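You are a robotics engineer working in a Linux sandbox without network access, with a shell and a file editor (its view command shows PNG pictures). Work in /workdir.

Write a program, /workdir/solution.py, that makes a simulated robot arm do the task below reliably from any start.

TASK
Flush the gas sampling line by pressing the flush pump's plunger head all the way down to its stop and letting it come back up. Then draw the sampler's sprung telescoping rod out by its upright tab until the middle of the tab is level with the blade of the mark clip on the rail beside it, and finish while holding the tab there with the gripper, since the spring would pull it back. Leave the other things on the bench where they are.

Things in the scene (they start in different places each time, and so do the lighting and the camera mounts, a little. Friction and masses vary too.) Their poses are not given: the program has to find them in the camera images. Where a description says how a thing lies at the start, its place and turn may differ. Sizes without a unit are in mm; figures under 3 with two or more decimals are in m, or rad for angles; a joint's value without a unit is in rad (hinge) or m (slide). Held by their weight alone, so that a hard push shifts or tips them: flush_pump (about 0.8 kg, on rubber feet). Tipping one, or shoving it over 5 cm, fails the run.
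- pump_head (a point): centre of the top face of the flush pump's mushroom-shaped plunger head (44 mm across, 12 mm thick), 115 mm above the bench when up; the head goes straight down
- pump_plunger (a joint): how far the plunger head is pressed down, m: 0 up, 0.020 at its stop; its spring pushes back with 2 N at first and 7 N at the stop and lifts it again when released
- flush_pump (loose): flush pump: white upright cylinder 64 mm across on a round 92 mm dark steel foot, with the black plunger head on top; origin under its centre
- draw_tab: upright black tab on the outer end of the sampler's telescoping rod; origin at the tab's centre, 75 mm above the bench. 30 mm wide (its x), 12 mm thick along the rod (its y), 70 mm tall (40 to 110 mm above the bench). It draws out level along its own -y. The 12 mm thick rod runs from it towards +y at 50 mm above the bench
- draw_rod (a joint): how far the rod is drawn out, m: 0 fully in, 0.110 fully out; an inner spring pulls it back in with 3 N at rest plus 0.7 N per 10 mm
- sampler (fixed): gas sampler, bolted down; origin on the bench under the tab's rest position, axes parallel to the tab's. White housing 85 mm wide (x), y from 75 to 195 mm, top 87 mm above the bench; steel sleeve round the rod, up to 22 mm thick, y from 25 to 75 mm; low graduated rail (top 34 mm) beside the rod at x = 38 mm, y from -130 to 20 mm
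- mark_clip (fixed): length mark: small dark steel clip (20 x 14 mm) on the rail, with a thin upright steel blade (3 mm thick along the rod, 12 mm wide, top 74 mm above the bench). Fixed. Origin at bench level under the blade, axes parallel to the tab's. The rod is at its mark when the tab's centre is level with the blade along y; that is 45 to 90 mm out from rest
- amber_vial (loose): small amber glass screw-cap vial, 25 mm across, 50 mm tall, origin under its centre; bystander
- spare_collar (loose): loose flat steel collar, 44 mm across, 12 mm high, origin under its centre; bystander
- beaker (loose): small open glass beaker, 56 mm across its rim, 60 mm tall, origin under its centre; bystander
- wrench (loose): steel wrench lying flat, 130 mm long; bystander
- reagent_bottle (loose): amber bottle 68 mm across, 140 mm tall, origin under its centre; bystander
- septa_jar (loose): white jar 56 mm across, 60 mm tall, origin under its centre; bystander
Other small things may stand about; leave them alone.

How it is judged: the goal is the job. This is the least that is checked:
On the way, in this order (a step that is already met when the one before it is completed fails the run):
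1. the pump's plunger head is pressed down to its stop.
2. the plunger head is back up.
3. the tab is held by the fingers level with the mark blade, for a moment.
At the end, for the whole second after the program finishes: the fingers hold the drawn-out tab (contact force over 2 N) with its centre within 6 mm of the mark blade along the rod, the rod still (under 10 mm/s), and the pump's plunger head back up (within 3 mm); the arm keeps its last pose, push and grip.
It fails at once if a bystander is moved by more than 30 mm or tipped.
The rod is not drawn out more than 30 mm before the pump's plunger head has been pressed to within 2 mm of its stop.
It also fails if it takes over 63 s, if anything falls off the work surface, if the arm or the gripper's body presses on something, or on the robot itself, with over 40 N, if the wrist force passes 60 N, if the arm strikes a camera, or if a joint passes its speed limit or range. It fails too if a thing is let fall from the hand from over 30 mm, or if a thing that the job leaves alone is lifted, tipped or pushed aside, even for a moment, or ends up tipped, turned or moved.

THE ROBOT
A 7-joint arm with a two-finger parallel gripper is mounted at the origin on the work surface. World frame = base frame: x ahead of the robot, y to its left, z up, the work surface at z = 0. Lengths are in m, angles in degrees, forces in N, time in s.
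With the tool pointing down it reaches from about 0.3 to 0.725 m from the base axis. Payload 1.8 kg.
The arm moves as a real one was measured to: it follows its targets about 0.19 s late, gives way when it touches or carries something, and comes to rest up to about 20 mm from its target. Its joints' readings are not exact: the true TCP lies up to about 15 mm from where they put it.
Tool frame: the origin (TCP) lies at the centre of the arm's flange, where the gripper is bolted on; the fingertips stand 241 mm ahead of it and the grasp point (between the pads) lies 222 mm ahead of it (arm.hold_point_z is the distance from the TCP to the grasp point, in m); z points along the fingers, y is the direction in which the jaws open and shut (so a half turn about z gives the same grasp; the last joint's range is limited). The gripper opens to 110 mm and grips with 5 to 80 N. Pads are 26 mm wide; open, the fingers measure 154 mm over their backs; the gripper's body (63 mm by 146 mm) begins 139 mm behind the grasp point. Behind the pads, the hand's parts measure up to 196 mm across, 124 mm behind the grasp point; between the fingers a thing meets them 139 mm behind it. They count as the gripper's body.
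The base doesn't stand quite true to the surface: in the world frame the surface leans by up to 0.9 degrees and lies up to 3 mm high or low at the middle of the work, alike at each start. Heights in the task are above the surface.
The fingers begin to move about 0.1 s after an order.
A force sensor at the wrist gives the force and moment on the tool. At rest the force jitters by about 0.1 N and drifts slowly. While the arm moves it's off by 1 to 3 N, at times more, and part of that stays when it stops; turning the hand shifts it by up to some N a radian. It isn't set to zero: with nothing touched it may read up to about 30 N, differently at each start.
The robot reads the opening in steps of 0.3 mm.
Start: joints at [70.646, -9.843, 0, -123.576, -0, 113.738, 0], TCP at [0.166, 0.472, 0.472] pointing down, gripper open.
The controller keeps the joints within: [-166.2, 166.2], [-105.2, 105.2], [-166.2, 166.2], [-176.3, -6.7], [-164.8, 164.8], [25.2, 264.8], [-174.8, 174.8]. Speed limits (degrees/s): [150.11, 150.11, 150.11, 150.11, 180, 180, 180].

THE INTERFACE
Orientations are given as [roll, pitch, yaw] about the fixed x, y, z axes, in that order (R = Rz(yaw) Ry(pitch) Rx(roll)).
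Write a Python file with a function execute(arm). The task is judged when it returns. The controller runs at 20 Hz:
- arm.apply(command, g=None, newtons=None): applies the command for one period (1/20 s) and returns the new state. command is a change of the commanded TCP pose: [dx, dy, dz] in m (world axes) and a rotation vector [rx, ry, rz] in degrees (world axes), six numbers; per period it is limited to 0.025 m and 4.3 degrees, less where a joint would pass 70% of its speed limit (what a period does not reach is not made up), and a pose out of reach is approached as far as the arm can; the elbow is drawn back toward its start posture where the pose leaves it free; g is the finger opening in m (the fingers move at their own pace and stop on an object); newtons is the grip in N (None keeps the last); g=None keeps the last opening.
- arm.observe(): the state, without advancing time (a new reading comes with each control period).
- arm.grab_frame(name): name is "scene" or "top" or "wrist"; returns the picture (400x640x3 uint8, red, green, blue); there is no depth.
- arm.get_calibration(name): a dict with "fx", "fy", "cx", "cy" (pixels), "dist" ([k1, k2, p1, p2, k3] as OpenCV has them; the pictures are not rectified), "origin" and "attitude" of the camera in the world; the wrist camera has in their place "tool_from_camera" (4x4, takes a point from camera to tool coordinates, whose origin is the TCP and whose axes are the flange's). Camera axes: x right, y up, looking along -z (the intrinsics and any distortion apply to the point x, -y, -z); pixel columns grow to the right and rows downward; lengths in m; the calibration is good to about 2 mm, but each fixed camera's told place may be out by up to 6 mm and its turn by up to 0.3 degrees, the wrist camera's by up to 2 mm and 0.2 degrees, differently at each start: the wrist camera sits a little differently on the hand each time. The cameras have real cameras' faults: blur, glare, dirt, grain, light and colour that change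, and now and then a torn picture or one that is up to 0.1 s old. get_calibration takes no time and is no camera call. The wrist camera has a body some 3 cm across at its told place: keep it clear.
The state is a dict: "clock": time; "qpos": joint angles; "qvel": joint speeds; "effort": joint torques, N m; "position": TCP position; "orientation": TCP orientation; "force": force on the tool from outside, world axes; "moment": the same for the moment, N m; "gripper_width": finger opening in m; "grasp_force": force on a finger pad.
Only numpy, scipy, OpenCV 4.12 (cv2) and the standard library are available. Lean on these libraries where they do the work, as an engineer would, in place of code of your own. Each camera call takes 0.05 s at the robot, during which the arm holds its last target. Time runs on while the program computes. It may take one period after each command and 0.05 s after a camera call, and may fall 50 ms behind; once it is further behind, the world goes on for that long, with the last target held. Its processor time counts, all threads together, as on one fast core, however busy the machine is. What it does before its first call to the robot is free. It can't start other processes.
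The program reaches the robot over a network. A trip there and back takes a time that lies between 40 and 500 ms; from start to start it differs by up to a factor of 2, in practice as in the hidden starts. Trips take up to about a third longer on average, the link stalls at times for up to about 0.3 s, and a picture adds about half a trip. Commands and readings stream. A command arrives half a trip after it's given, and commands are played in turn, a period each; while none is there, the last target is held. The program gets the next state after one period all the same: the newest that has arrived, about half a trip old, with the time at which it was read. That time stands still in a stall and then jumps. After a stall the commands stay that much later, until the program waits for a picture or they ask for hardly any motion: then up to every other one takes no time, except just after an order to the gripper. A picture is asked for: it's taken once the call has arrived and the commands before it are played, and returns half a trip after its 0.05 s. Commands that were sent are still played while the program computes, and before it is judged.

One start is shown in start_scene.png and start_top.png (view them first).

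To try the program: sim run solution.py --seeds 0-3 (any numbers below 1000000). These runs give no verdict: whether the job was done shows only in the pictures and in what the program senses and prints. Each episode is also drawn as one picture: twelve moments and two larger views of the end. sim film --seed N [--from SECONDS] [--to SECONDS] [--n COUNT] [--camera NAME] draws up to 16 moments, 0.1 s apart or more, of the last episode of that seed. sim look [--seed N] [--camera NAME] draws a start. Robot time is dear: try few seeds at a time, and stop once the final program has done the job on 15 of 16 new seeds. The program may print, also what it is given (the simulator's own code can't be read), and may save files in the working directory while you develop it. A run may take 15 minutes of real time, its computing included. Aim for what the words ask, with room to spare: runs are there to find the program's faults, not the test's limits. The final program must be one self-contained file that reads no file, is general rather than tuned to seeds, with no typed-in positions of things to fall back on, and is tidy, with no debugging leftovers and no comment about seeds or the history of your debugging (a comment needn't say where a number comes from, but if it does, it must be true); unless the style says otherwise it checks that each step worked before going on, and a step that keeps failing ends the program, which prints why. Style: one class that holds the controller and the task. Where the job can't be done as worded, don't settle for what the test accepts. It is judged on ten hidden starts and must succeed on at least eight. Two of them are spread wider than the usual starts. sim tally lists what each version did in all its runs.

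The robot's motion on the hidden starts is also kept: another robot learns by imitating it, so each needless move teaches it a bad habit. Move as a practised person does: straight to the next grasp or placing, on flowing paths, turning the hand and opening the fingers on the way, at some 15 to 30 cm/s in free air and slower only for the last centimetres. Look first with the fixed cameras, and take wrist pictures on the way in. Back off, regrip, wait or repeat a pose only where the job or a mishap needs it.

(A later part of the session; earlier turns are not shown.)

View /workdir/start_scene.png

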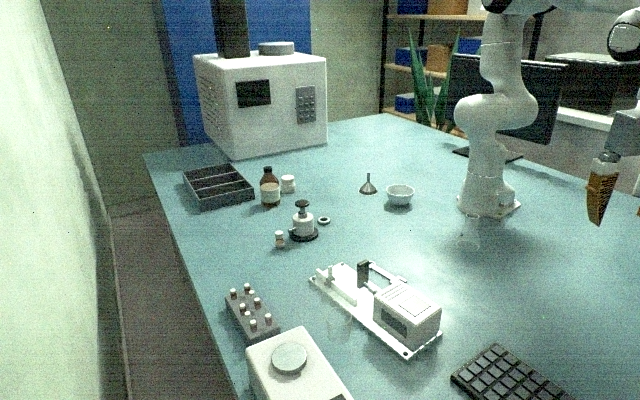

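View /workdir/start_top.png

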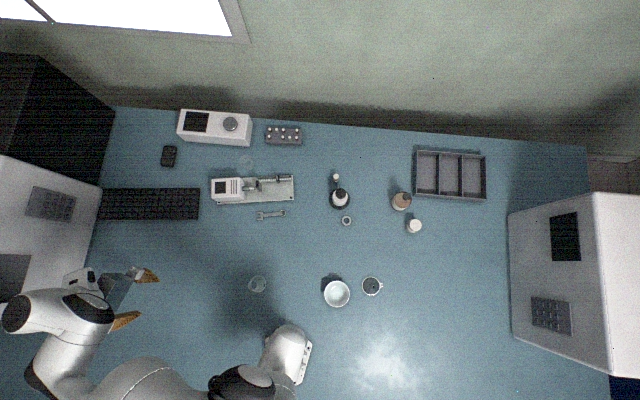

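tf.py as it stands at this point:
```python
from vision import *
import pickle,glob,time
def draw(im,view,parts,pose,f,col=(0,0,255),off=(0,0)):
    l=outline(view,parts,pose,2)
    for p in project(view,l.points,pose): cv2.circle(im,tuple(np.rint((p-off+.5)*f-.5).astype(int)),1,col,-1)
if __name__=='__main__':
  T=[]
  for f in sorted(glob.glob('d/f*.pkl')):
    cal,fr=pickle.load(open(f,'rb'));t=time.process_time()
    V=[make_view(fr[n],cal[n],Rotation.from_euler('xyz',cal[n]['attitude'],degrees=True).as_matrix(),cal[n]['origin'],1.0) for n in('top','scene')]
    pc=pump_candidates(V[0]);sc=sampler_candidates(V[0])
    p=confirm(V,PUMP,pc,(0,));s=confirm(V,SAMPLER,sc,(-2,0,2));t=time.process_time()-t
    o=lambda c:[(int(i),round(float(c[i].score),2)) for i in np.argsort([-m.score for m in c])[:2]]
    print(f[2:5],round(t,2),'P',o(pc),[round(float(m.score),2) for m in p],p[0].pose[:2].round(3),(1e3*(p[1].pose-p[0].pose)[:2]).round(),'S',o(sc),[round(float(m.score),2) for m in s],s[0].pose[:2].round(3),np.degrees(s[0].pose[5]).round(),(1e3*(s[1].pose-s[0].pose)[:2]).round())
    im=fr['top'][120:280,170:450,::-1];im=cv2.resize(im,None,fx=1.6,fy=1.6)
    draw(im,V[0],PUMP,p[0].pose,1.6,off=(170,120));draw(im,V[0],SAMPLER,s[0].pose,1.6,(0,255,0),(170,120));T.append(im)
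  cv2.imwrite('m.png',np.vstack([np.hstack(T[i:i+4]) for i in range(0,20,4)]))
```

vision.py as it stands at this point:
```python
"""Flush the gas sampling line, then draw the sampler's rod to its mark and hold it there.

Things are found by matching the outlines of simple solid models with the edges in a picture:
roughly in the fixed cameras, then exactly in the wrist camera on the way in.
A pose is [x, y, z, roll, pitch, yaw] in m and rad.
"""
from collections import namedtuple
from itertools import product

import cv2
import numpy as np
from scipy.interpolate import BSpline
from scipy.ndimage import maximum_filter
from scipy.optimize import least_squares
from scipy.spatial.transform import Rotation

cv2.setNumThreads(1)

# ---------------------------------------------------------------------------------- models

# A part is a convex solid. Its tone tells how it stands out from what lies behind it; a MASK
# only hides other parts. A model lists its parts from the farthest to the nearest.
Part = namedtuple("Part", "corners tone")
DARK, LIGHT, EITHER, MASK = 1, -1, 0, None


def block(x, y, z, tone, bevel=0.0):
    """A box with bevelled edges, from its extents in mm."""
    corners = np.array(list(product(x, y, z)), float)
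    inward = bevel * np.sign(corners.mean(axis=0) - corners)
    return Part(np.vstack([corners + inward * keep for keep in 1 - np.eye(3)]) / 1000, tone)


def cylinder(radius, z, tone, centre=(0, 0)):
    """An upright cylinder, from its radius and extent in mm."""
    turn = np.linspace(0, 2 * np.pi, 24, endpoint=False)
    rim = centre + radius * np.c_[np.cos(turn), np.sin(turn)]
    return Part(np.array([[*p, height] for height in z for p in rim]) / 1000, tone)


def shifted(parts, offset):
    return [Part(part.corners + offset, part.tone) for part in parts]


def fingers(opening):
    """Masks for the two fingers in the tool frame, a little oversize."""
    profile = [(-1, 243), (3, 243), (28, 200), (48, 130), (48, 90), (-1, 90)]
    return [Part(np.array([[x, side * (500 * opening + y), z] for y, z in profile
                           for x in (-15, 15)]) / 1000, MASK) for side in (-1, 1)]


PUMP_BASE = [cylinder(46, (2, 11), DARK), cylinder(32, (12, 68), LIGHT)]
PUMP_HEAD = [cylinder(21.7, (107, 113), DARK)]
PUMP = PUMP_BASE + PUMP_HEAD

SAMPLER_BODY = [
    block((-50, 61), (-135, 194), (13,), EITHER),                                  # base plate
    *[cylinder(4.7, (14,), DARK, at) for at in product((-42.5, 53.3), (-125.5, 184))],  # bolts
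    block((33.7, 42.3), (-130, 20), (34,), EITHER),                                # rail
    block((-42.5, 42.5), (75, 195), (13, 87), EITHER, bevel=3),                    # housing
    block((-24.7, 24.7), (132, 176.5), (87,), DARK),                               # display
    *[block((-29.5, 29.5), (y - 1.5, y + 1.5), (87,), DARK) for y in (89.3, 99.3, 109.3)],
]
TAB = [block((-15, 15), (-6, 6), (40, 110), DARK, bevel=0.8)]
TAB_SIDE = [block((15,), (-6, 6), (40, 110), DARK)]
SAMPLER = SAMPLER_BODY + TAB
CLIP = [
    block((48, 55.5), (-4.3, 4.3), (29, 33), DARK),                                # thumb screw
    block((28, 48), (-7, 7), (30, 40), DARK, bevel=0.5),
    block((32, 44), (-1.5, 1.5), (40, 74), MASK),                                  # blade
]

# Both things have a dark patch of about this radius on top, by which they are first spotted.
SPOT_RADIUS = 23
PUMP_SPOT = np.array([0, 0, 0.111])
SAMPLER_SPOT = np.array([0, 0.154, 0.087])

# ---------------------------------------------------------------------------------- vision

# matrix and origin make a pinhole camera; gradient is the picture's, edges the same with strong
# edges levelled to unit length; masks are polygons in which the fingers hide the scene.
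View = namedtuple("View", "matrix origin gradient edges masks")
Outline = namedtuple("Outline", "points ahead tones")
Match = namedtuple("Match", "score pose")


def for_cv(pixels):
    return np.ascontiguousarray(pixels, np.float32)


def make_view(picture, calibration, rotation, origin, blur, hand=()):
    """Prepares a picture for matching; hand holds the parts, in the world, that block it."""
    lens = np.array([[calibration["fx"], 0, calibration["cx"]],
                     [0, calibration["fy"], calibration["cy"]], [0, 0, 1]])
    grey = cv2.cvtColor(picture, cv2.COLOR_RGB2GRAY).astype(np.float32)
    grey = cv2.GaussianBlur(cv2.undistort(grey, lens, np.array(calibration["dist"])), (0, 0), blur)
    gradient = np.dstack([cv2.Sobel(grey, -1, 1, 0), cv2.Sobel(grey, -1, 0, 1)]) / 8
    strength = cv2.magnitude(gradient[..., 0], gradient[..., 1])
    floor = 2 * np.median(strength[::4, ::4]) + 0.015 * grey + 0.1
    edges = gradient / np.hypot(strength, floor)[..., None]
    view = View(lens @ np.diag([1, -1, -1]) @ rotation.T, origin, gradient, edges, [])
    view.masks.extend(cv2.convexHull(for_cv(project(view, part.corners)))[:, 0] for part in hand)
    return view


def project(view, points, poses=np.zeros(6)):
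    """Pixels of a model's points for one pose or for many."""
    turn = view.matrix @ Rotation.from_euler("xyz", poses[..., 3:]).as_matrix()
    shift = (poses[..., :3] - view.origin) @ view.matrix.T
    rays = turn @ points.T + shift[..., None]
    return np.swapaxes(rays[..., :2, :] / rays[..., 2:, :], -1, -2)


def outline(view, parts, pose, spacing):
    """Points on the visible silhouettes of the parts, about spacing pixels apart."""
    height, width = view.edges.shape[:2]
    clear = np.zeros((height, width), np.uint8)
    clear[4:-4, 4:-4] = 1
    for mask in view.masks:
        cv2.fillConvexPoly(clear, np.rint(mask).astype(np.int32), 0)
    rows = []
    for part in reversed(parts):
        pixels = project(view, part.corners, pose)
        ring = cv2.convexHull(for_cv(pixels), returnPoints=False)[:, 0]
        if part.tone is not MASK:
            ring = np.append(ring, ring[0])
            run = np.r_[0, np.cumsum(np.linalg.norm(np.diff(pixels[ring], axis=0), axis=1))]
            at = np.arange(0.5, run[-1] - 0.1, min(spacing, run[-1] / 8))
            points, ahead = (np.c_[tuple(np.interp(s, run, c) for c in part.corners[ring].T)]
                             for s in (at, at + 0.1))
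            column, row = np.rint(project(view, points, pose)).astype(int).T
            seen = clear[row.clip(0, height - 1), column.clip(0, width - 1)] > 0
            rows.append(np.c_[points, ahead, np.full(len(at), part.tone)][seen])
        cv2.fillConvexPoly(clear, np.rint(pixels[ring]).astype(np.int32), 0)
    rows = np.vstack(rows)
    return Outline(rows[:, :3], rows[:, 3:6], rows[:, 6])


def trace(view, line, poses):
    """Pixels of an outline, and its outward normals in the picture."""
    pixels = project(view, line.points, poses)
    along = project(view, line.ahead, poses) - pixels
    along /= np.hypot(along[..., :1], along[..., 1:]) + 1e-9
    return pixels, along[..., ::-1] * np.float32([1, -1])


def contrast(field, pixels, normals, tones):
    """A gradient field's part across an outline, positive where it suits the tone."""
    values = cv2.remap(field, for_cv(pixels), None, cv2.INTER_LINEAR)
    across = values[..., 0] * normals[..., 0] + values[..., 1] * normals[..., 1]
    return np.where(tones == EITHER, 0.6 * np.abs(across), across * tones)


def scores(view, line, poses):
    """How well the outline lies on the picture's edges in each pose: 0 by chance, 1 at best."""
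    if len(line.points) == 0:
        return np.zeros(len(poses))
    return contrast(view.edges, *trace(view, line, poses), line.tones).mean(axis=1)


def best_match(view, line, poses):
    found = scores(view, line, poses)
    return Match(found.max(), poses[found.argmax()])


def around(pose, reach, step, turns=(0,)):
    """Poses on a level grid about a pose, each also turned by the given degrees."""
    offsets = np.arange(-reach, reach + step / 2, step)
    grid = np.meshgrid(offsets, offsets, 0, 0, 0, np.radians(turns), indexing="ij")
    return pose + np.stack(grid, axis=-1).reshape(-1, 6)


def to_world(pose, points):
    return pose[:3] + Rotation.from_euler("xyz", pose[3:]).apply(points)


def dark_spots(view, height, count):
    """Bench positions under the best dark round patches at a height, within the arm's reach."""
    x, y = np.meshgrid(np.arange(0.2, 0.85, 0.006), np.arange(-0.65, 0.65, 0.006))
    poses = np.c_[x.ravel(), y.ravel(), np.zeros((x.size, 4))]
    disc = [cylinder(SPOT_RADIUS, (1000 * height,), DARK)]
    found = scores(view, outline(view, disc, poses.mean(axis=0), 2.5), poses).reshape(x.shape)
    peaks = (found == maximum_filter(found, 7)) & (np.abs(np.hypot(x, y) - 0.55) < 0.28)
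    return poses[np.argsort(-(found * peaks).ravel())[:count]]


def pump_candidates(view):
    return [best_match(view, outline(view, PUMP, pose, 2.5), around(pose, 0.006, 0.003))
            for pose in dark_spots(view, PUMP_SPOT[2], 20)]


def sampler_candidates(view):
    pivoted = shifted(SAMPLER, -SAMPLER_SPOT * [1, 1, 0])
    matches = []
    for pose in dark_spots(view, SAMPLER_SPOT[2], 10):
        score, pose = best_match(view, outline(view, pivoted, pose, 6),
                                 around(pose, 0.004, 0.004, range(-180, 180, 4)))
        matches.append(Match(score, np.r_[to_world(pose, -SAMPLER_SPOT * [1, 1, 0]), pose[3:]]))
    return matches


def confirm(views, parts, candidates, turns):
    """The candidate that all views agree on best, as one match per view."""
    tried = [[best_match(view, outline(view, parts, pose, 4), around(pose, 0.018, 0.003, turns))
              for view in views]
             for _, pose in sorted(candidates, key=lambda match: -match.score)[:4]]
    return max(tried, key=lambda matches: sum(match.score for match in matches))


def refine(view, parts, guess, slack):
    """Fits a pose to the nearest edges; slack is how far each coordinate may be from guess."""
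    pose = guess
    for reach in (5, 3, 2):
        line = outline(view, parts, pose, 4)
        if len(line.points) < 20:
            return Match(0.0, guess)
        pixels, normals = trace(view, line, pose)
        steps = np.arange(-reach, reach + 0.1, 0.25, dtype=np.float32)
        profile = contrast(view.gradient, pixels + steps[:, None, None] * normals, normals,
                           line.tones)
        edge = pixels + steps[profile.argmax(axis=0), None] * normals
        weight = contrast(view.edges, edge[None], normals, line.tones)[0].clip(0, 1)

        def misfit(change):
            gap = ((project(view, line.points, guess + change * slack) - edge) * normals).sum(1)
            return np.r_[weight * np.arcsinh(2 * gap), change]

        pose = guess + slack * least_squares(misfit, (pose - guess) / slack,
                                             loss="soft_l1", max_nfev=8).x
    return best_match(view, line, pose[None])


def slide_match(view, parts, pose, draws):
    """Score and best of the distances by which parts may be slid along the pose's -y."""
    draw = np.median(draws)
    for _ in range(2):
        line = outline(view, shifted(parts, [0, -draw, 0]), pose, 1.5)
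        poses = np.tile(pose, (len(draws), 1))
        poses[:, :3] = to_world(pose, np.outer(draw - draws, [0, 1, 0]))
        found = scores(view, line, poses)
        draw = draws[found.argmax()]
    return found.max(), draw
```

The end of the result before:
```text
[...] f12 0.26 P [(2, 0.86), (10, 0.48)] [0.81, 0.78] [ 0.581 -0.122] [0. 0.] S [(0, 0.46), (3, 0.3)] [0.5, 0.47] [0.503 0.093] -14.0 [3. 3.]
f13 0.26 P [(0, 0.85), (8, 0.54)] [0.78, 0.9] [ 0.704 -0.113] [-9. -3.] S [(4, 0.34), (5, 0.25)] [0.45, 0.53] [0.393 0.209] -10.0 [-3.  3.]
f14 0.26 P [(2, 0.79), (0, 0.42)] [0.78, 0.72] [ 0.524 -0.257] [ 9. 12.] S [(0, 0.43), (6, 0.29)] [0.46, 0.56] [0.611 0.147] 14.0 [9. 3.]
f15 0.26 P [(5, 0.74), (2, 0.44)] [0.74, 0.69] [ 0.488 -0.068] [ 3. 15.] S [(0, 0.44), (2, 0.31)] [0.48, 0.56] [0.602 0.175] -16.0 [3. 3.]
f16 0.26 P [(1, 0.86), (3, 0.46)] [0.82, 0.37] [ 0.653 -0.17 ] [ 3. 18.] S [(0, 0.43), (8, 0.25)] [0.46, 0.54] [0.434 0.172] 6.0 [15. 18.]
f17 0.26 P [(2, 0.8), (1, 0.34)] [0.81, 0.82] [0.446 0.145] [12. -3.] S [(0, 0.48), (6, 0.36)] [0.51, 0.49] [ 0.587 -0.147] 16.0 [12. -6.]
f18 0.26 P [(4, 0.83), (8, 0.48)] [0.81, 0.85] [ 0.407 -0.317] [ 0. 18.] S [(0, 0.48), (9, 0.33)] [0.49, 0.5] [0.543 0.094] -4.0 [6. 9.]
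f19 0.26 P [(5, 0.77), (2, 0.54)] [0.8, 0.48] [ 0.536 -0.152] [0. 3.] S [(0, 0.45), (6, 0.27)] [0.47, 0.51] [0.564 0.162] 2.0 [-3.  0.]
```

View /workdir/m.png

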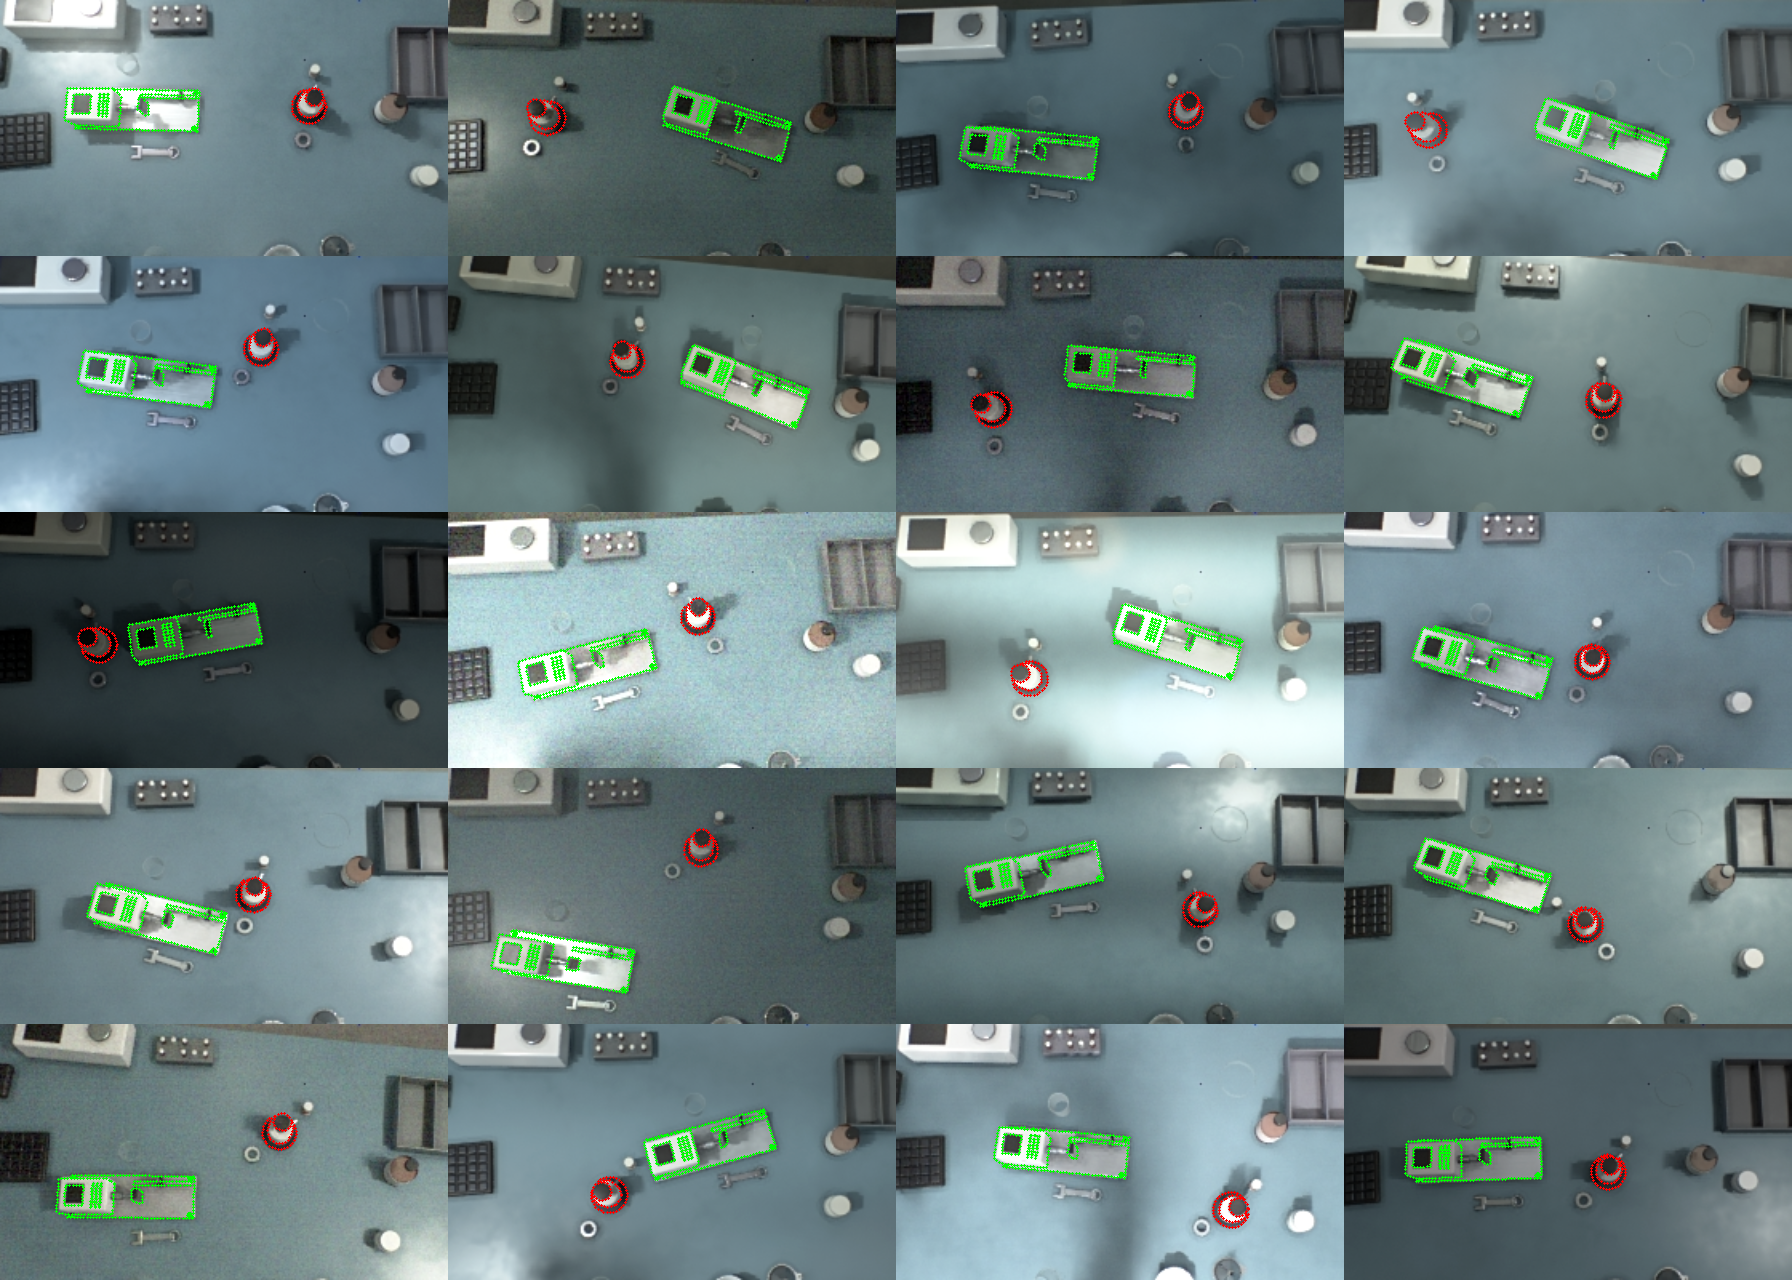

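```bash
cd /workdir; cat > t2.py <<'E'
from tf import *
T=[]
for k in (8,10,16,19):
    cal,fr=pickle.load(open(f'd/f{k:02d}.pkl','rb'))
    V=[make_view(fr[n],cal[n],Rotation.from_euler('xyz',cal[n]['attitude'],degrees=True).as_matrix(),cal[n]['origin'],1.0) for n in('top','scene')]
    p=max(pump_candidates(V[0]),key=lambda m:m.score).pose
    m=best_match(V[1],outline(V[1],PUMP,p,3),around(p,.045,.003));print(m.score,m.pose-p)
    o=project(V[1],np.array([[0,0,.05]]),p)[0].astype(int)-[56,50]
    im=cv2.resize(fr['scene'][o[1]:o[1]+100,o[0]:o[0]+112,::-1],None,fx=4,fy=4);draw(im,V[1],PUMP,m.pose,4,off=o);T.append(im)
cv2.imwrite('m2.png',np.hstack(T))
cal,log,pics=pickle.load(open('d/survey.pkl','rb'));T=[]
for tag,im,st in pics[:6]:
    t=time.process_time()
    R=Rotation.from_euler('xyz',st['orientation'],degrees=True).as_matrix();M=cal['wrist']['tool_from_camera']
    hand=[Part(p.corners@R.T+st['position'],MASK) for p in fingers(st['gripper_width'])]
    a=(im,cal['wrist'],R@M[:3,:3],st['position']+R@M[:3,3])
    vc=make_view(*a,2.0,hand);v=make_view(*a,1.0,hand)
    parts,g,turns=(PUMP,np.array([.572,.31,0,0,0,0]),(0,)) if tag[0]=='p' else (SAMPLER,np.array([.537,-.165,0,0,0,-.33]),(-4,-2,0,2,4))
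    m=best_match(vc,outline(vc,parts,g,10),around(g,.036,.003,turns))
    r=refine(v,parts,m.pose,np.array([.01,.01,.006,.015,.015,.03]))
    out=cv2.resize(cv2.undistort(im,np.array([[391.39,0,319.61],[0,390.83,195.37],[0,0,1]]),cal['wrist']['dist'])[...,::-1],None,fx=1.5,fy=1.5)
    ex=''
    if tag[0]=='s':
        c=slide_match(v,CLIP,r.pose,np.arange(.035,.1,.00025));tb=slide_match(v,TAB,r.pose,np.arange(-.006,.006,.00025));ex=(c,tb)
        draw(out,v,shifted(CLIP,[0,-c[1],0]),r.pose,1.5,(0,255,0))
    print(tag,round(time.process_time()-t,2),round(m.score,2),round(r.score,2),r.pose.round(4),ex)
    draw(out,v,parts,r.pose,1.5)
    for k in v.masks: cv2.polylines(out,[(k*1.5).astype(np.int32)],1,(255,0,0))
    T.append(out)
cv2.imwrite('m.png',np.vstack([np.hstack(T[i:i+2]) for i in range(0,6,2)]))
E
python3 t2.py
```

View /workdir/m.png

View /workdir/m2.png

```text
0.3324513902253532 [0.006 0.015 0.    0.    0.    0.   ]
0.42176001736922153 [ 0.006 -0.003  0.     0.     0.     0.   ]
0.5573236336733344 [0.009 0.03  0.    0.    0.    0.   ]
0.49925140274052754 [0.    0.003 0.    0.    0.    0.   ]
p1 0.03 0.82 0.79 [ 0.586   0.317   0.0025  0.0042 -0.027  -0.0149] 
p2 0.03 0.7 0.79 [ 0.5861  0.3163  0.0037  0.003  -0.0306 -0.0294] 
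s1 0.09 0.58 0.66 [ 0.5448 -0.1747  0.0053 -0.0101 -0.0295 -0.3381] ((np.float64(0.6971330517949477), np.float64(0.05450000000000002)), (np.float64(0.86677531055201), np.float64(0.0002500000000000054)))
s2 0.08 0.57 0.64 [ 0.544  -0.1747  0.0054 -0.0065 -0.023  -0.3365] ((np.float64(0.6963995106701806), np.float64(0.05425000000000002)), (np.float64(0.8471070018446926), np.float64(5.204170427930421e-18)))
s3 0.1 0.55 0.67 [ 0.5436 -0.1744  0.0051 -0.0114 -0.0335 -0.3402] ((np.float64(0.6358909620461356), np.float64(0.05425000000000002)), (np.float64(0.8342735523301851), np.float64(0.0005000000000000056)))
s4 0.08 0.44 0.53 [ 0.5435 -0.1765  0.006  -0.01   -0.0279 -0.3361] ((np.float64(0.725285998473612), np.float64(0.05350000000000002)), (np.float64(0.8196621411126168), np.float64(5.204170427930421e-18)))
```

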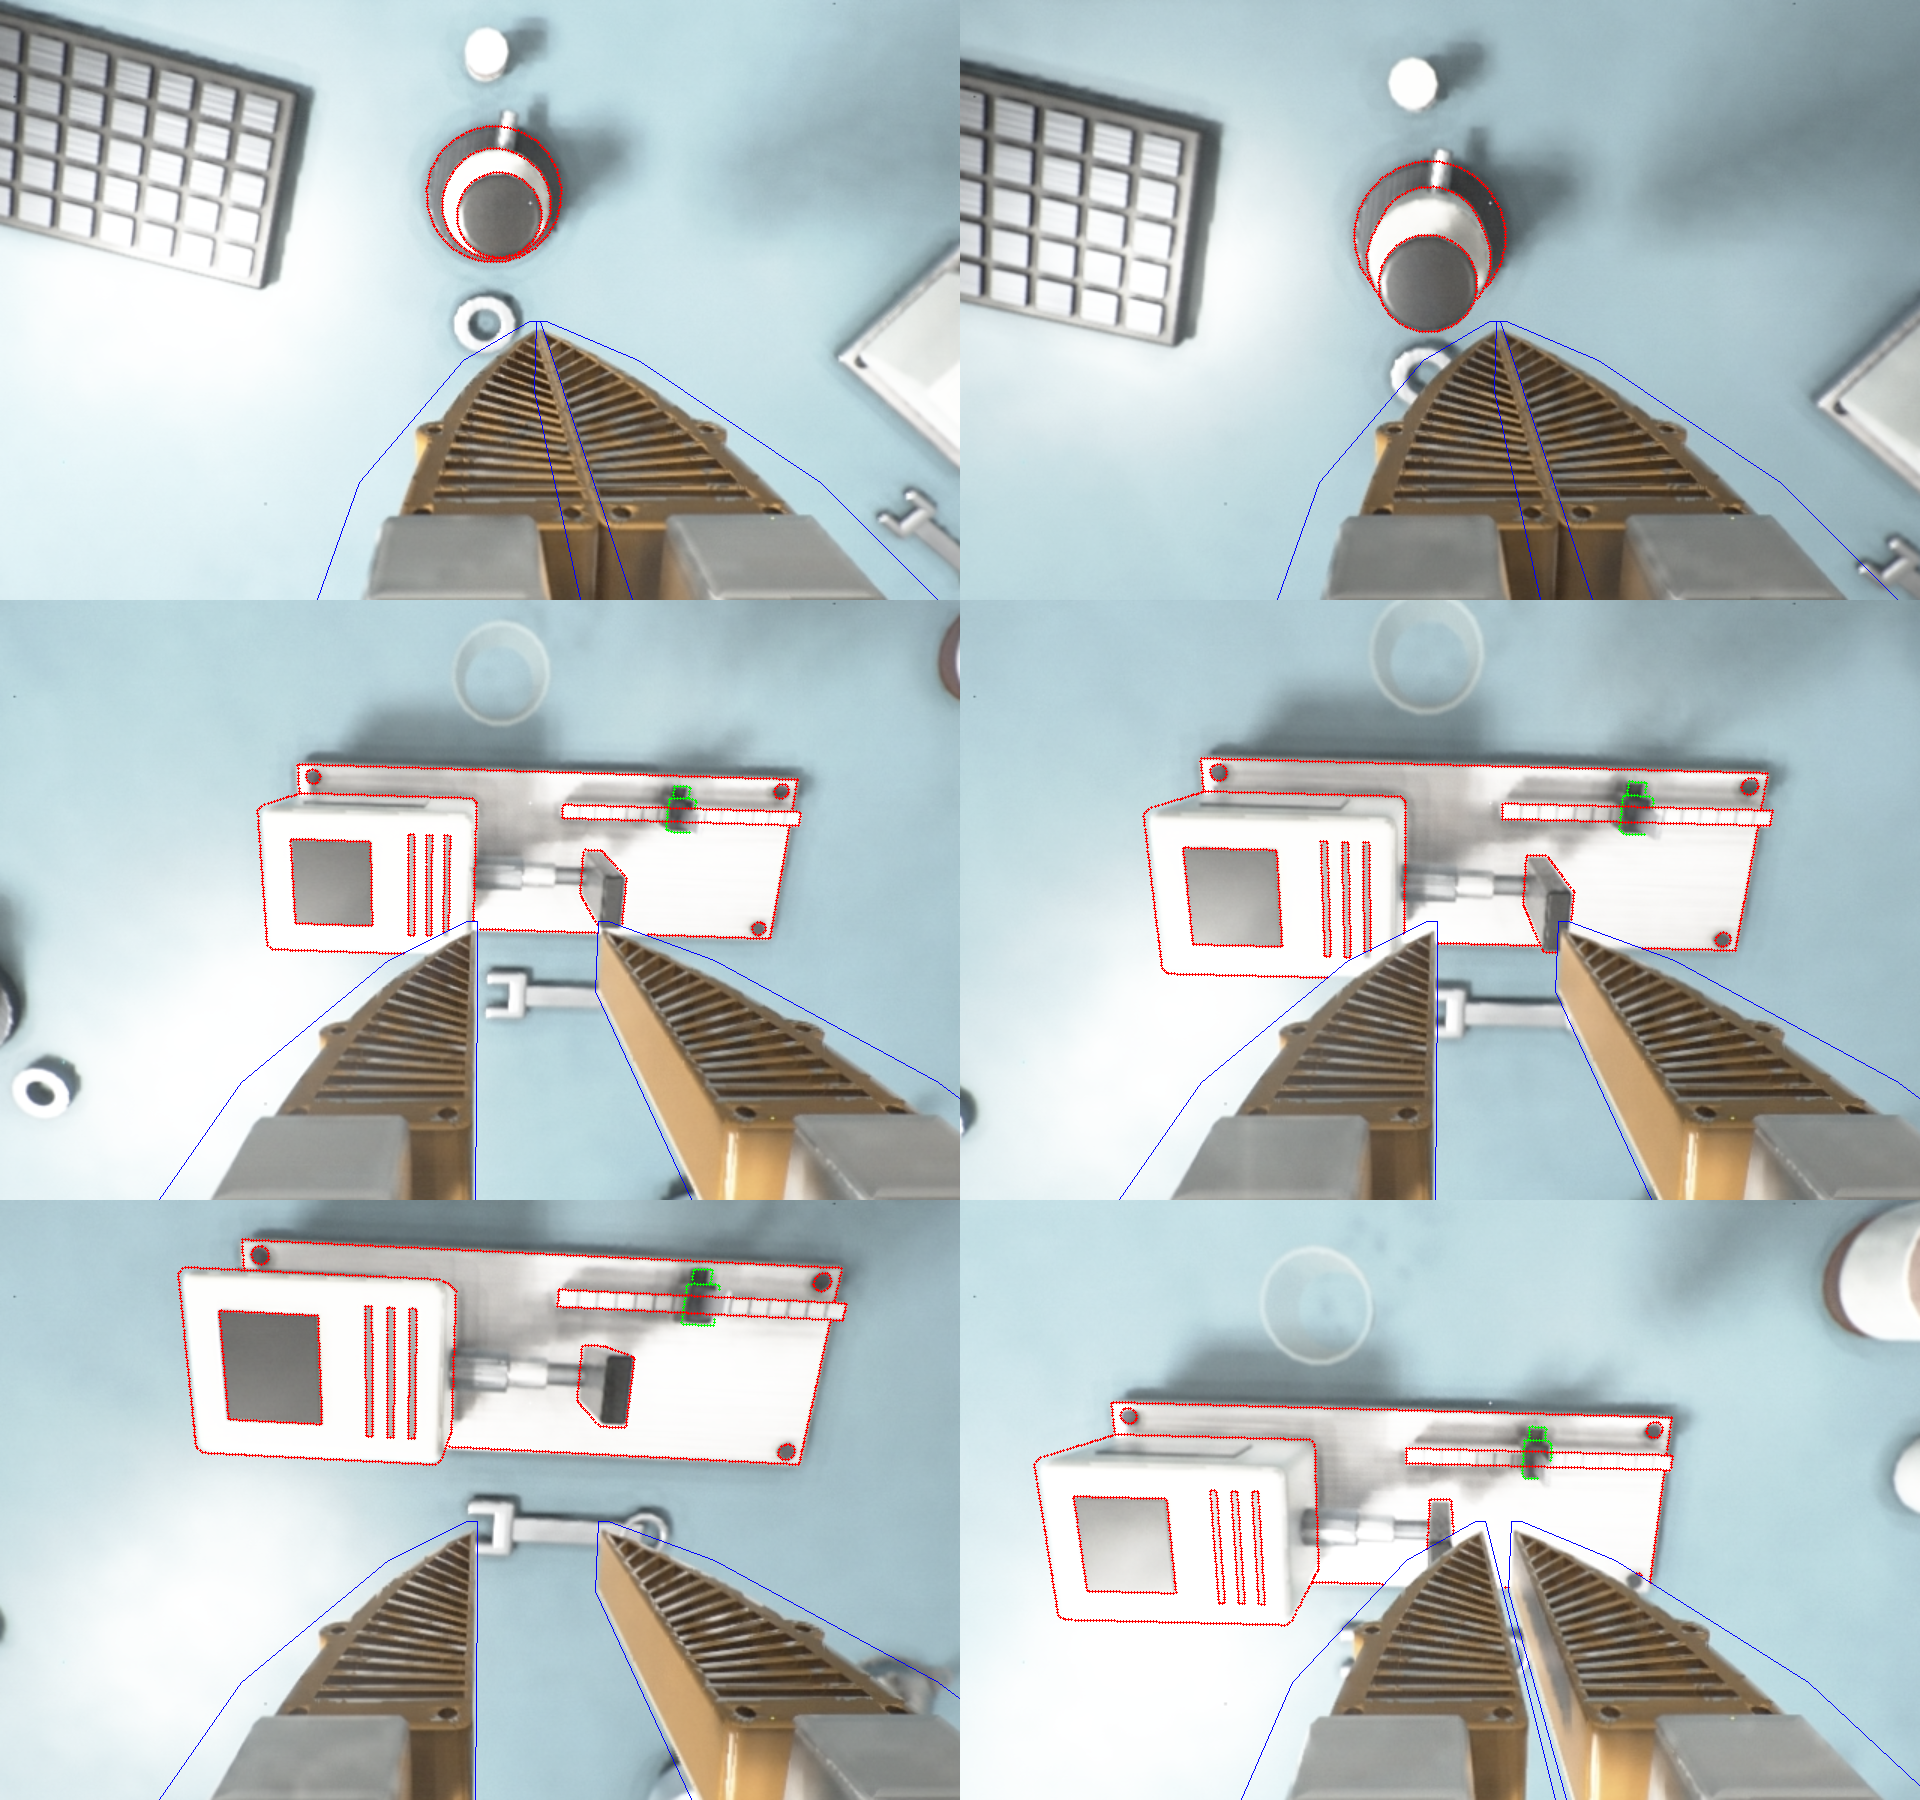

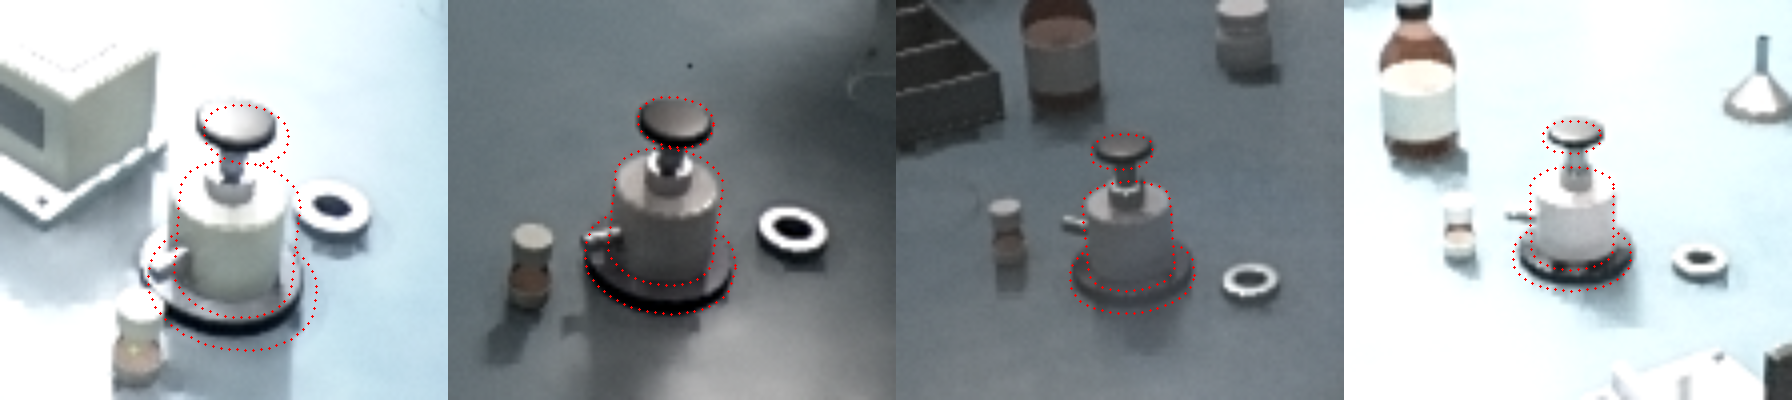

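```bash
cd /workdir; python3 - <<'E'
s=open('vision.py').read()
s=s.replace("cylinder(46, (2, 11), DARK), cylinder(32, (12, 68), LIGHT)","cylinder(46, (4, 13), DARK), cylinder(32, (14, 68), LIGHT)")
a=s.index("def confirm");b=s.index("def refine")
s=s[:a]+'''def locate(views, parts, propose, turns):
    """The best of what each view proposes, judged in all views; gives one match per view."""
    poses = [match.pose for view in views
             for match in sorted(propose(view), key=lambda match: -match.score)[:2]]
    tried = [[best_match(view, outline(view, parts, pose, 5), around(pose, 0.024, 0.004, turns))
              for view in views] for pose in poses]
    return max(tried, key=lambda matches: sum(match.score for match in matches))


'''+s[b:]
s+='''

def drift(before, after, pixels):
    """How many rows down the patch about some pixels has moved; nan if it is not seen again."""
    reach = 12
    left, top, width, height = cv2.boundingRect(for_cv(pixels))
    centre = (left + width / 2, top + height / 2)
    patch = cv2.getRectSubPix(before, (width + 2, height + 2), centre)
    window = cv2.getRectSubPix(after, (width + 2 + 2 * reach, height + 2 + 2 * reach), centre)
    _, likeness, _, (_, row) = cv2.minMaxLoc(cv2.matchTemplate(window, patch, cv2.TM_CCOEFF_NORMED))
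    return row - reach if likeness > 0.7 else np.nan
'''
open('vision.py','w').write(s)
E
cat > ctl.py <<'E'


# ------------------------------------------------------------------------ controller and task

PERIOD = 0.05
TIP = np.array([0, 0, 0.241])       # the fingertips in the tool frame
UP = np.array([0, 0, 1.0])
TRAVEL, APPROACH, CREEP = 0.28, 0.15, 0.04      # m/s
ACCELERATION = 0.55                 # m/s^2
TURN_RATE = np.radians(60)          # rad/s
TRIES = 3

HEAD_TOP, STROKE = 0.115, 0.020
STOP_FORCE = 11.0                   # N, well over the 7 N of the plunger's spring
LOOK_HEIGHT = 0.17                  # of the fingertips, clear of everything on the bench
LOOK_BACK = 0.03                    # keeps the fingers from hiding what the camera looks at
GRASP_HEIGHT = 0.077                # of the fingertips, above the sleeve and the blade
TAB_THICKNESS, TAB_OPENING, GRIP = 0.012, 0.046, 30.0
MARK_TOLERANCE = 0.002


class GasSampling:
    """Steers the fingertips along smooth paths, and does the job with them."""

    def __init__(self, arm):
        self.arm = arm
        self.state = arm.observe()
        self.calibration = {name: arm.get_calibration(name) for name in ("top", "scene", "wrist")}
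        self.attitude = self.hand()         # as commanded
        self.sent = [self.tip()] * 40       # fingertip targets, one for each period
        self.sag = np.zeros(3)              # how far the fingertips keep from their target
        self.lag = 9                        # periods until a target shows in the readings

    def run(self):
        pump, sampler, pump_is_up = self.survey()
        self.flush(pump)
        self.move(self.way_to_sampler(sampler), TRAVEL, yaw=sampler[5], opening=TAB_OPENING)
        self.retry(pump_is_up, "the pump's head stays down")
        sampler, mark = self.grasp_tab(sampler)
        self.draw_rod(sampler, mark)

    @staticmethod
    def retry(attempt, complaint):
        """The first result of attempt that is not None."""
        for _ in range(TRIES):
            result = attempt()
            if result is not None:
                return result
        raise RuntimeError(complaint)

    # ---- motion

    def hand(self):
        return Rotation.from_euler("xyz", self.state["orientation"], degrees=True)

    def tip(self):
        return self.state["position"] + self.hand().apply(TIP)

    def aim(self):
        """Where the fingertips are bound for."""
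        return self.sent[-1] + self.sag

    def step(self, point, attitude=None, opening=None, trim=0.0):
        """One period toward a fingertip point; trim is the gain with which the sag is learnt."""
        attitude = self.attitude if attitude is None else attitude
        due = np.mean(self.sent[-self.lag - 2:-self.lag + 3], axis=0)
        self.sag += trim * (self.tip() - due - self.sag)
        target = point - self.sag
        shift = target - attitude.apply(TIP) - (self.sent[-1] - self.attitude.apply(TIP))
        turn = (attitude * self.attitude.inv()).as_rotvec(degrees=True)
        self.state = self.arm.apply(np.r_[shift, turn], opening, GRIP)
        self.sent.append(target)
        self.attitude = attitude

    def path(self, via, speed, end_speed=0.0, slow_length=0.0):
        """A point for each period on a curve that rounds the corners at the via points."""
        corners = np.array([self.aim(), *via])
        degree = min(2, len(via))
        knots = np.pad(np.linspace(0, 1, len(corners) - degree + 1), degree, "edge")
        curve = BSpline(knots, corners, degree)(np.linspace(0, 1, 400))
        gaps = np.linalg.norm(np.diff(curve, axis=0), axis=1)
        run = np.r_[0, np.cumsum(gaps)]
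        done = run[:-1] + gaps / 2
        left = run[-1] - done
        speeds = np.sqrt(np.min([np.full_like(done, speed ** 2),
                                 2 * ACCELERATION * done,
                                 CREEP ** 2 + 2 * ACCELERATION * (left - slow_length).clip(0),
                                 end_speed ** 2 + 2 * ACCELERATION * left], axis=0) + 1e-9)
        times = np.r_[0, np.cumsum(gaps / speeds)]
        ticks = np.linspace(0, times[-1], int(times[-1] / PERIOD) + 2)[1:]
        return np.c_[tuple(np.interp(ticks, times, axis) for axis in curve.T)]

    def move(self, via, speed, yaw=None, opening=None, trim=0.0, **pace):
        """Follows a path, turning the hand and setting the fingers on the way."""
        start = self.attitude
        turn = np.zeros(3)
        if yaw is not None:
            turn = (Rotation.from_euler("xyz", [np.pi, 0, yaw]) * start.inv()).as_rotvec()
        points = self.path(via, speed, **pace)
        count = max(len(points), int(1.5 * np.linalg.norm(turn) / TURN_RATE / PERIOD))
        lags = []
        for i, index in enumerate(np.linspace(0, len(points) - 1, count)):
            share = (i + 1) / count
            point = np.array([np.interp(index, range(len(points)), axis) for axis in points.T])
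            self.step(point, Rotation.from_rotvec(turn * share ** 2 * (3 - 2 * share)) * start,
                      opening if share > 0.4 else None, trim)
            recent = np.array(self.sent[:-26:-1]) + self.sag
            back = np.linalg.norm(recent - self.tip(), axis=1).argmin()
            if 3 < back < 24 and np.linalg.norm(recent[back] - recent[back + 1]) > 0.2 * PERIOD:
                lags.append(back + 1)
        if lags:
            self.lag = int(np.median(lags))

    def hold(self, periods, opening=None, trim=0.0):
        point = self.aim()
        for _ in range(periods):
            self.step(point, opening=opening, trim=trim)

    # ---- pictures

    def picture(self, camera):
        picture = self.arm.grab_frame(camera)
        self.state = self.arm.observe()
        self.sent += [self.sent[-1]] * self.lag
        return picture

    def fixed_view(self, camera, picture):
        calibration = self.calibration[camera]
        rotation = Rotation.from_euler("xyz", calibration["attitude"], degrees=True).as_matrix()
        return make_view(picture, calibration, rotation, calibration["origin"], 1.0)

    def wrist_match(self, parts, guess, reach, turns=(0,)):
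        """Takes a wrist picture and fits parts in it; gives the view, the score and the pose."""
        picture = self.picture("wrist")
        calibration = self.calibration["wrist"]
        mount, hand, flange = calibration["tool_from_camera"], self.hand(), self.state["position"]
        masks = [Part(flange + hand.apply(finger.corners), MASK)
                 for finger in fingers(self.state["gripper_width"])]
        rough, sharp = (make_view(picture, calibration, hand.as_matrix() @ mount[:3, :3],
                                  flange + hand.apply(mount[:3, 3]), blur, masks)
                        for blur in (2.0, 1.0))
        near = best_match(rough, outline(rough, parts, guess, 10), around(guess, reach, 0.003, turns))
        slack = np.array([0.01, 0.01, 0.006, 0.015, 0.015, 0.03])
        return sharp, *refine(sharp, parts, near.pose, slack)

    # ---- the job

    def survey(self):
        """Finds the pump and the sampler; also gives a test of whether the pump's head is up."""
        def attempt():
            pictures = {camera: self.picture(camera) for camera in ("top", "scene")}
            views = [self.fixed_view(*item) for item in pictures.items()]
            pump = locate(views, PUMP, pump_candidates, (0,))
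            sampler = locate(views, SAMPLER, sampler_candidates, (-2, 0, 2))
            if max(m.score for m in pump) < 0.55 or max(m.score for m in sampler) < 0.37:
                return None
            return pictures["scene"], views[1], pump, sampler

        before, scene, pump, sampler = self.retry(attempt, "the pump or the sampler is not in view")
        head, base = (project(scene, np.vstack([part.corners for part in parts]), pump[1].pose)
                      for parts in (PUMP_HEAD, PUMP_BASE))

        def pump_is_up():
            after = self.picture("scene")
            sunk = drift(before, after, head) - drift(before, after, base)
            print("sunk", sunk)
            return None if sunk > 1 else True

        blend = lambda matches: np.average([m.pose for m in matches], axis=0, weights=[m.score ** 4 for m in matches])
        return blend(pump), blend(sampler), pump_is_up

    @staticmethod
    def look_point(pose, yaw):
        return np.r_[pose[:2] - LOOK_BACK * np.array([np.cos(yaw), np.sin(yaw)]), LOOK_HEIGHT]

    def flush(self, pump):
        """Presses the plunger to its stop with the shut fingers."""
        yaw = np.arctan2(pump[1], pump[0])
        self.move([self.look_point(pump, yaw)], TRAVEL, yaw=yaw, opening=0.0)
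        self.hold(2)

        def find_head():
            _, score, pose = self.wrist_match(PUMP, pump, 0.042)
            print("pump", score, pose, pose - pump)
            return to_world(pose, HEAD_TOP * UP) if score > 0.4 else None

        head = self.retry(find_head, "the wrist camera does not find the pump")
        untouched = self.state["force"][2]
        self.move([head + 0.035 * UP, head + 0.015 * UP, head], APPROACH, trim=0.12,
                  end_speed=CREEP, slow_length=0.01)
        pushes = []
        while len(pushes) < 3 or np.mean(pushes[-3:]) < STOP_FORCE:
            if self.aim()[2] < head[2] - STROKE - 0.05:
                raise RuntimeError("the plunger's stop is not felt")
            self.step(self.aim() - CREEP * PERIOD * UP)
            pushes.append(self.state["force"][2] - untouched)
        print("pressed", head - self.tip(), self.state["clock"])

    def way_to_sampler(self, sampler):
        """Straight up off the plunger, then across."""
        clear = np.r_[self.aim()[:2], LOOK_HEIGHT + 0.01]
        return [clear, self.look_point(sampler, sampler[5])]

    def grasp_tab(self, guess):
        """Takes the tab by its faces; gives the sampler's pose and the mark's distance."""
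        def find_sampler():
            view, score, pose = self.wrist_match(SAMPLER, guess, 0.036, (-4, -2, 0, 2, 4))
            likeness, mark = slide_match(view, CLIP, pose, np.arange(0.038, 0.098, 0.00025))
            print("sampler", score, pose, pose - guess, likeness, mark)
            return (pose, mark) if score > 0.35 and likeness > 0.35 else None

        def attempt():
            sampler, mark = self.retry(find_sampler, "the wrist camera does not find tab and mark")
            grasp = to_world(sampler, GRASP_HEIGHT * UP)
            self.move([grasp + 0.07 * UP, grasp + 0.03 * UP, grasp], APPROACH, yaw=sampler[5],
                      trim=0.12, slow_length=0.008)
            for _ in range(self.lag + 20):
                self.hold(1, opening=0.0)
                if self.holding():
                    print("grasped", self.tip() - grasp, self.state["clock"])
                    return sampler, mark
            self.hold(self.lag, opening=TAB_OPENING)
            self.move(self.way_to_sampler(sampler), APPROACH)
            self.hold(4)
            return None

        return self.retry(attempt, "the fingers do not get hold of the tab")

    def holding(self):
        return (abs(self.state["gripper_width"] - TAB_THICKNESS) < 0.005
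                and self.state["grasp_force"] > 5)

    def draw_rod(self, sampler, mark):
        """Draws the tab to the mark, checks it by eye, and keeps holding it."""
        outward = to_world(sampler, [0, -1, 0]) - sampler[:3]
        self.move([self.aim() + mark * outward], 0.1, slow_length=0.008)
        self.hold(4)
        for _ in range(4):
            view, score, pose = self.wrist_match(SAMPLER_BODY, sampler, 0.009)
            likeness, mark2 = slide_match(view, CLIP, pose, mark + np.arange(-0.006, 0.006, 0.00025))
            felt = (self.tip() - to_world(pose, GRASP_HEIGHT * UP)) @ outward
            seen, drawn = slide_match(view._replace(masks=[]), TAB_SIDE, pose, felt + np.arange(-0.006, 0.006, 0.00025))
            print("draw", self.state["clock"], score, pose - sampler, likeness, mark2, felt, seen, drawn)
            if abs(mark2 - drawn) < MARK_TOLERANCE:
                return
            self.move([self.aim() + (mark2 - drawn) * outward], CREEP)
            self.hold(6)


def execute(arm):
    try:
        GasSampling(arm).run()
    except RuntimeError as reason:
        print(f"Stopped: {reason}.")
E
cat > devtail.py <<'E'

import pickle as _pk
np.set_printoptions(precision=4, suppress=True, linewidth=200)
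_execute = execute
class _Spy:
    def __init__(s, arm): s.a=arm; s.log=[]; s.pics=[]
    def __getattr__(s,n): return getattr(s.a,n)
    def apply(s,c,g=None,n=None):
        st=s.a.apply(c,g,n); s.log.append((np.array(c),g,st)); return st
    def grab_frame(s,n):
        im=s.a.grab_frame(n); s.pics.append((n,im,s.a.observe(),len(s.log))); return im
def execute(arm):
    spy=_Spy(arm); s0=arm.observe()
    try: _execute(spy)
    finally:
        n=len(spy.log)
        for _ in range(22): spy.apply(np.zeros(6))
        spy.grab_frame('wrist')
        cal={k:arm.get_calibration(k) for k in ('top','scene','wrist')}
        name='d/r%05d.pkl'%(int(abs(cal['top']['origin'][1])*1e7)%100000)
        _pk.dump((cal,s0,spy.log,spy.pics,n),open(name,'wb')); print(name)
E
cat > plot.py <<'E'
import sys,pickle,numpy as np
from scipy.spatial.transform import Rotation as R
np.set_printoptions(precision=1,suppress=True,linewidth=200)
cal,s0,log,pics,n=pickle.load(open(sys.argv[1],'rb'));t0,t1=map(float,sys.argv[2:4])
p=s0['position'].copy();r=R.from_euler('xyz',s0['orientation'],degrees=True);T=[0,0,.241]
for i,(c,g,s) in enumerate(log):
    p=p+c[:3];r=R.from_rotvec(c[3:],degrees=True)*r
    m=s['position']+R.from_euler('xyz',s['orientation'],degrees=True).apply(T)
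    for q in pics:
        if q[3]==i and t0<s['clock']<t1: print('  --',q[0])
    if i==n: print('  -- end')
    if t0<s['clock']<t1: print('%.2f'%s['clock'],(p+r.apply(T))*1e3,m*1e3,s['force']-s0['force'],'%.1f %.1f'%(s['gripper_width']*1e3,s['grasp_force']),g)
E
cat vision.py ctl.py devtail.py > dev.py; sim run dev.py --seeds 0
```

```text
seed 0: ran (17.41 s, 0.68 s of it while the program computed)
  peaks (forces smoothed over 0.04 s; joint_speed as a share of its limit): {'wrist_N': 19.08, 'joint_speed': 0.19}
  printed:
    pump 0.8318573451493654 [ 0.5919  0.3146  0.0004  0.0056 -0.0315 -0.0053] [ 0.0205 -0.0014  0.0004  0.0056 -0.0315 -0.0053]
    pressed [0.0047 0.0026 0.0182] 5.725
    sunk 0
    sampler 0.6575459914355353 [ 0.5438 -0.1744  0.0057 -0.0101 -0.0251 -0.3377] [ 0.0119 -0.0081  0.0057 -0.0101 -0.0251  0.0113] 0.6942356542959761 0.05400000000000001
    grasped [-0.0002 -0.0011 -0.0019] 10.4
    draw 11.8083 0.3741280626703337 [-0.0013 -0.0015 -0.0012 -0.0009 -0.0147  0.001 ] 0.7373890100174673 0.05325000000000002 0.037875235081600525 0.242620528036079 0.03562523508160053
    draw 13.0 0.4920072050975372 [-0.0024 -0.0017 -0.0012 -0.0004 -0.0012  0.0007] 0.7024763858586331 0.05300000000000002 0.050664072767212756 0.31895923592578346 0.04991407276721276
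    draw 13.775 0.487004566078653 [-0.0025 -0.002  -0.0013 -0.0005 -0.0029  0.0015] 0.6799546323296071 0.05325000000000002 0.0514567791883394 0.31799816760160504 0.05095677918833941
    draw 14.5667 0.48811409539726625 [-0.0024 -0.0021 -0.0014 -0.0032 -0.0051  0.0014] 0.7015870134597523 0.05350000000000002 0.05303680921055718 0.3076868615173522 0.05253680921055719
    d/r33034.pkl
seed 0 drawn, picture: /workdir/pics/film_23_0.png
1 run
```

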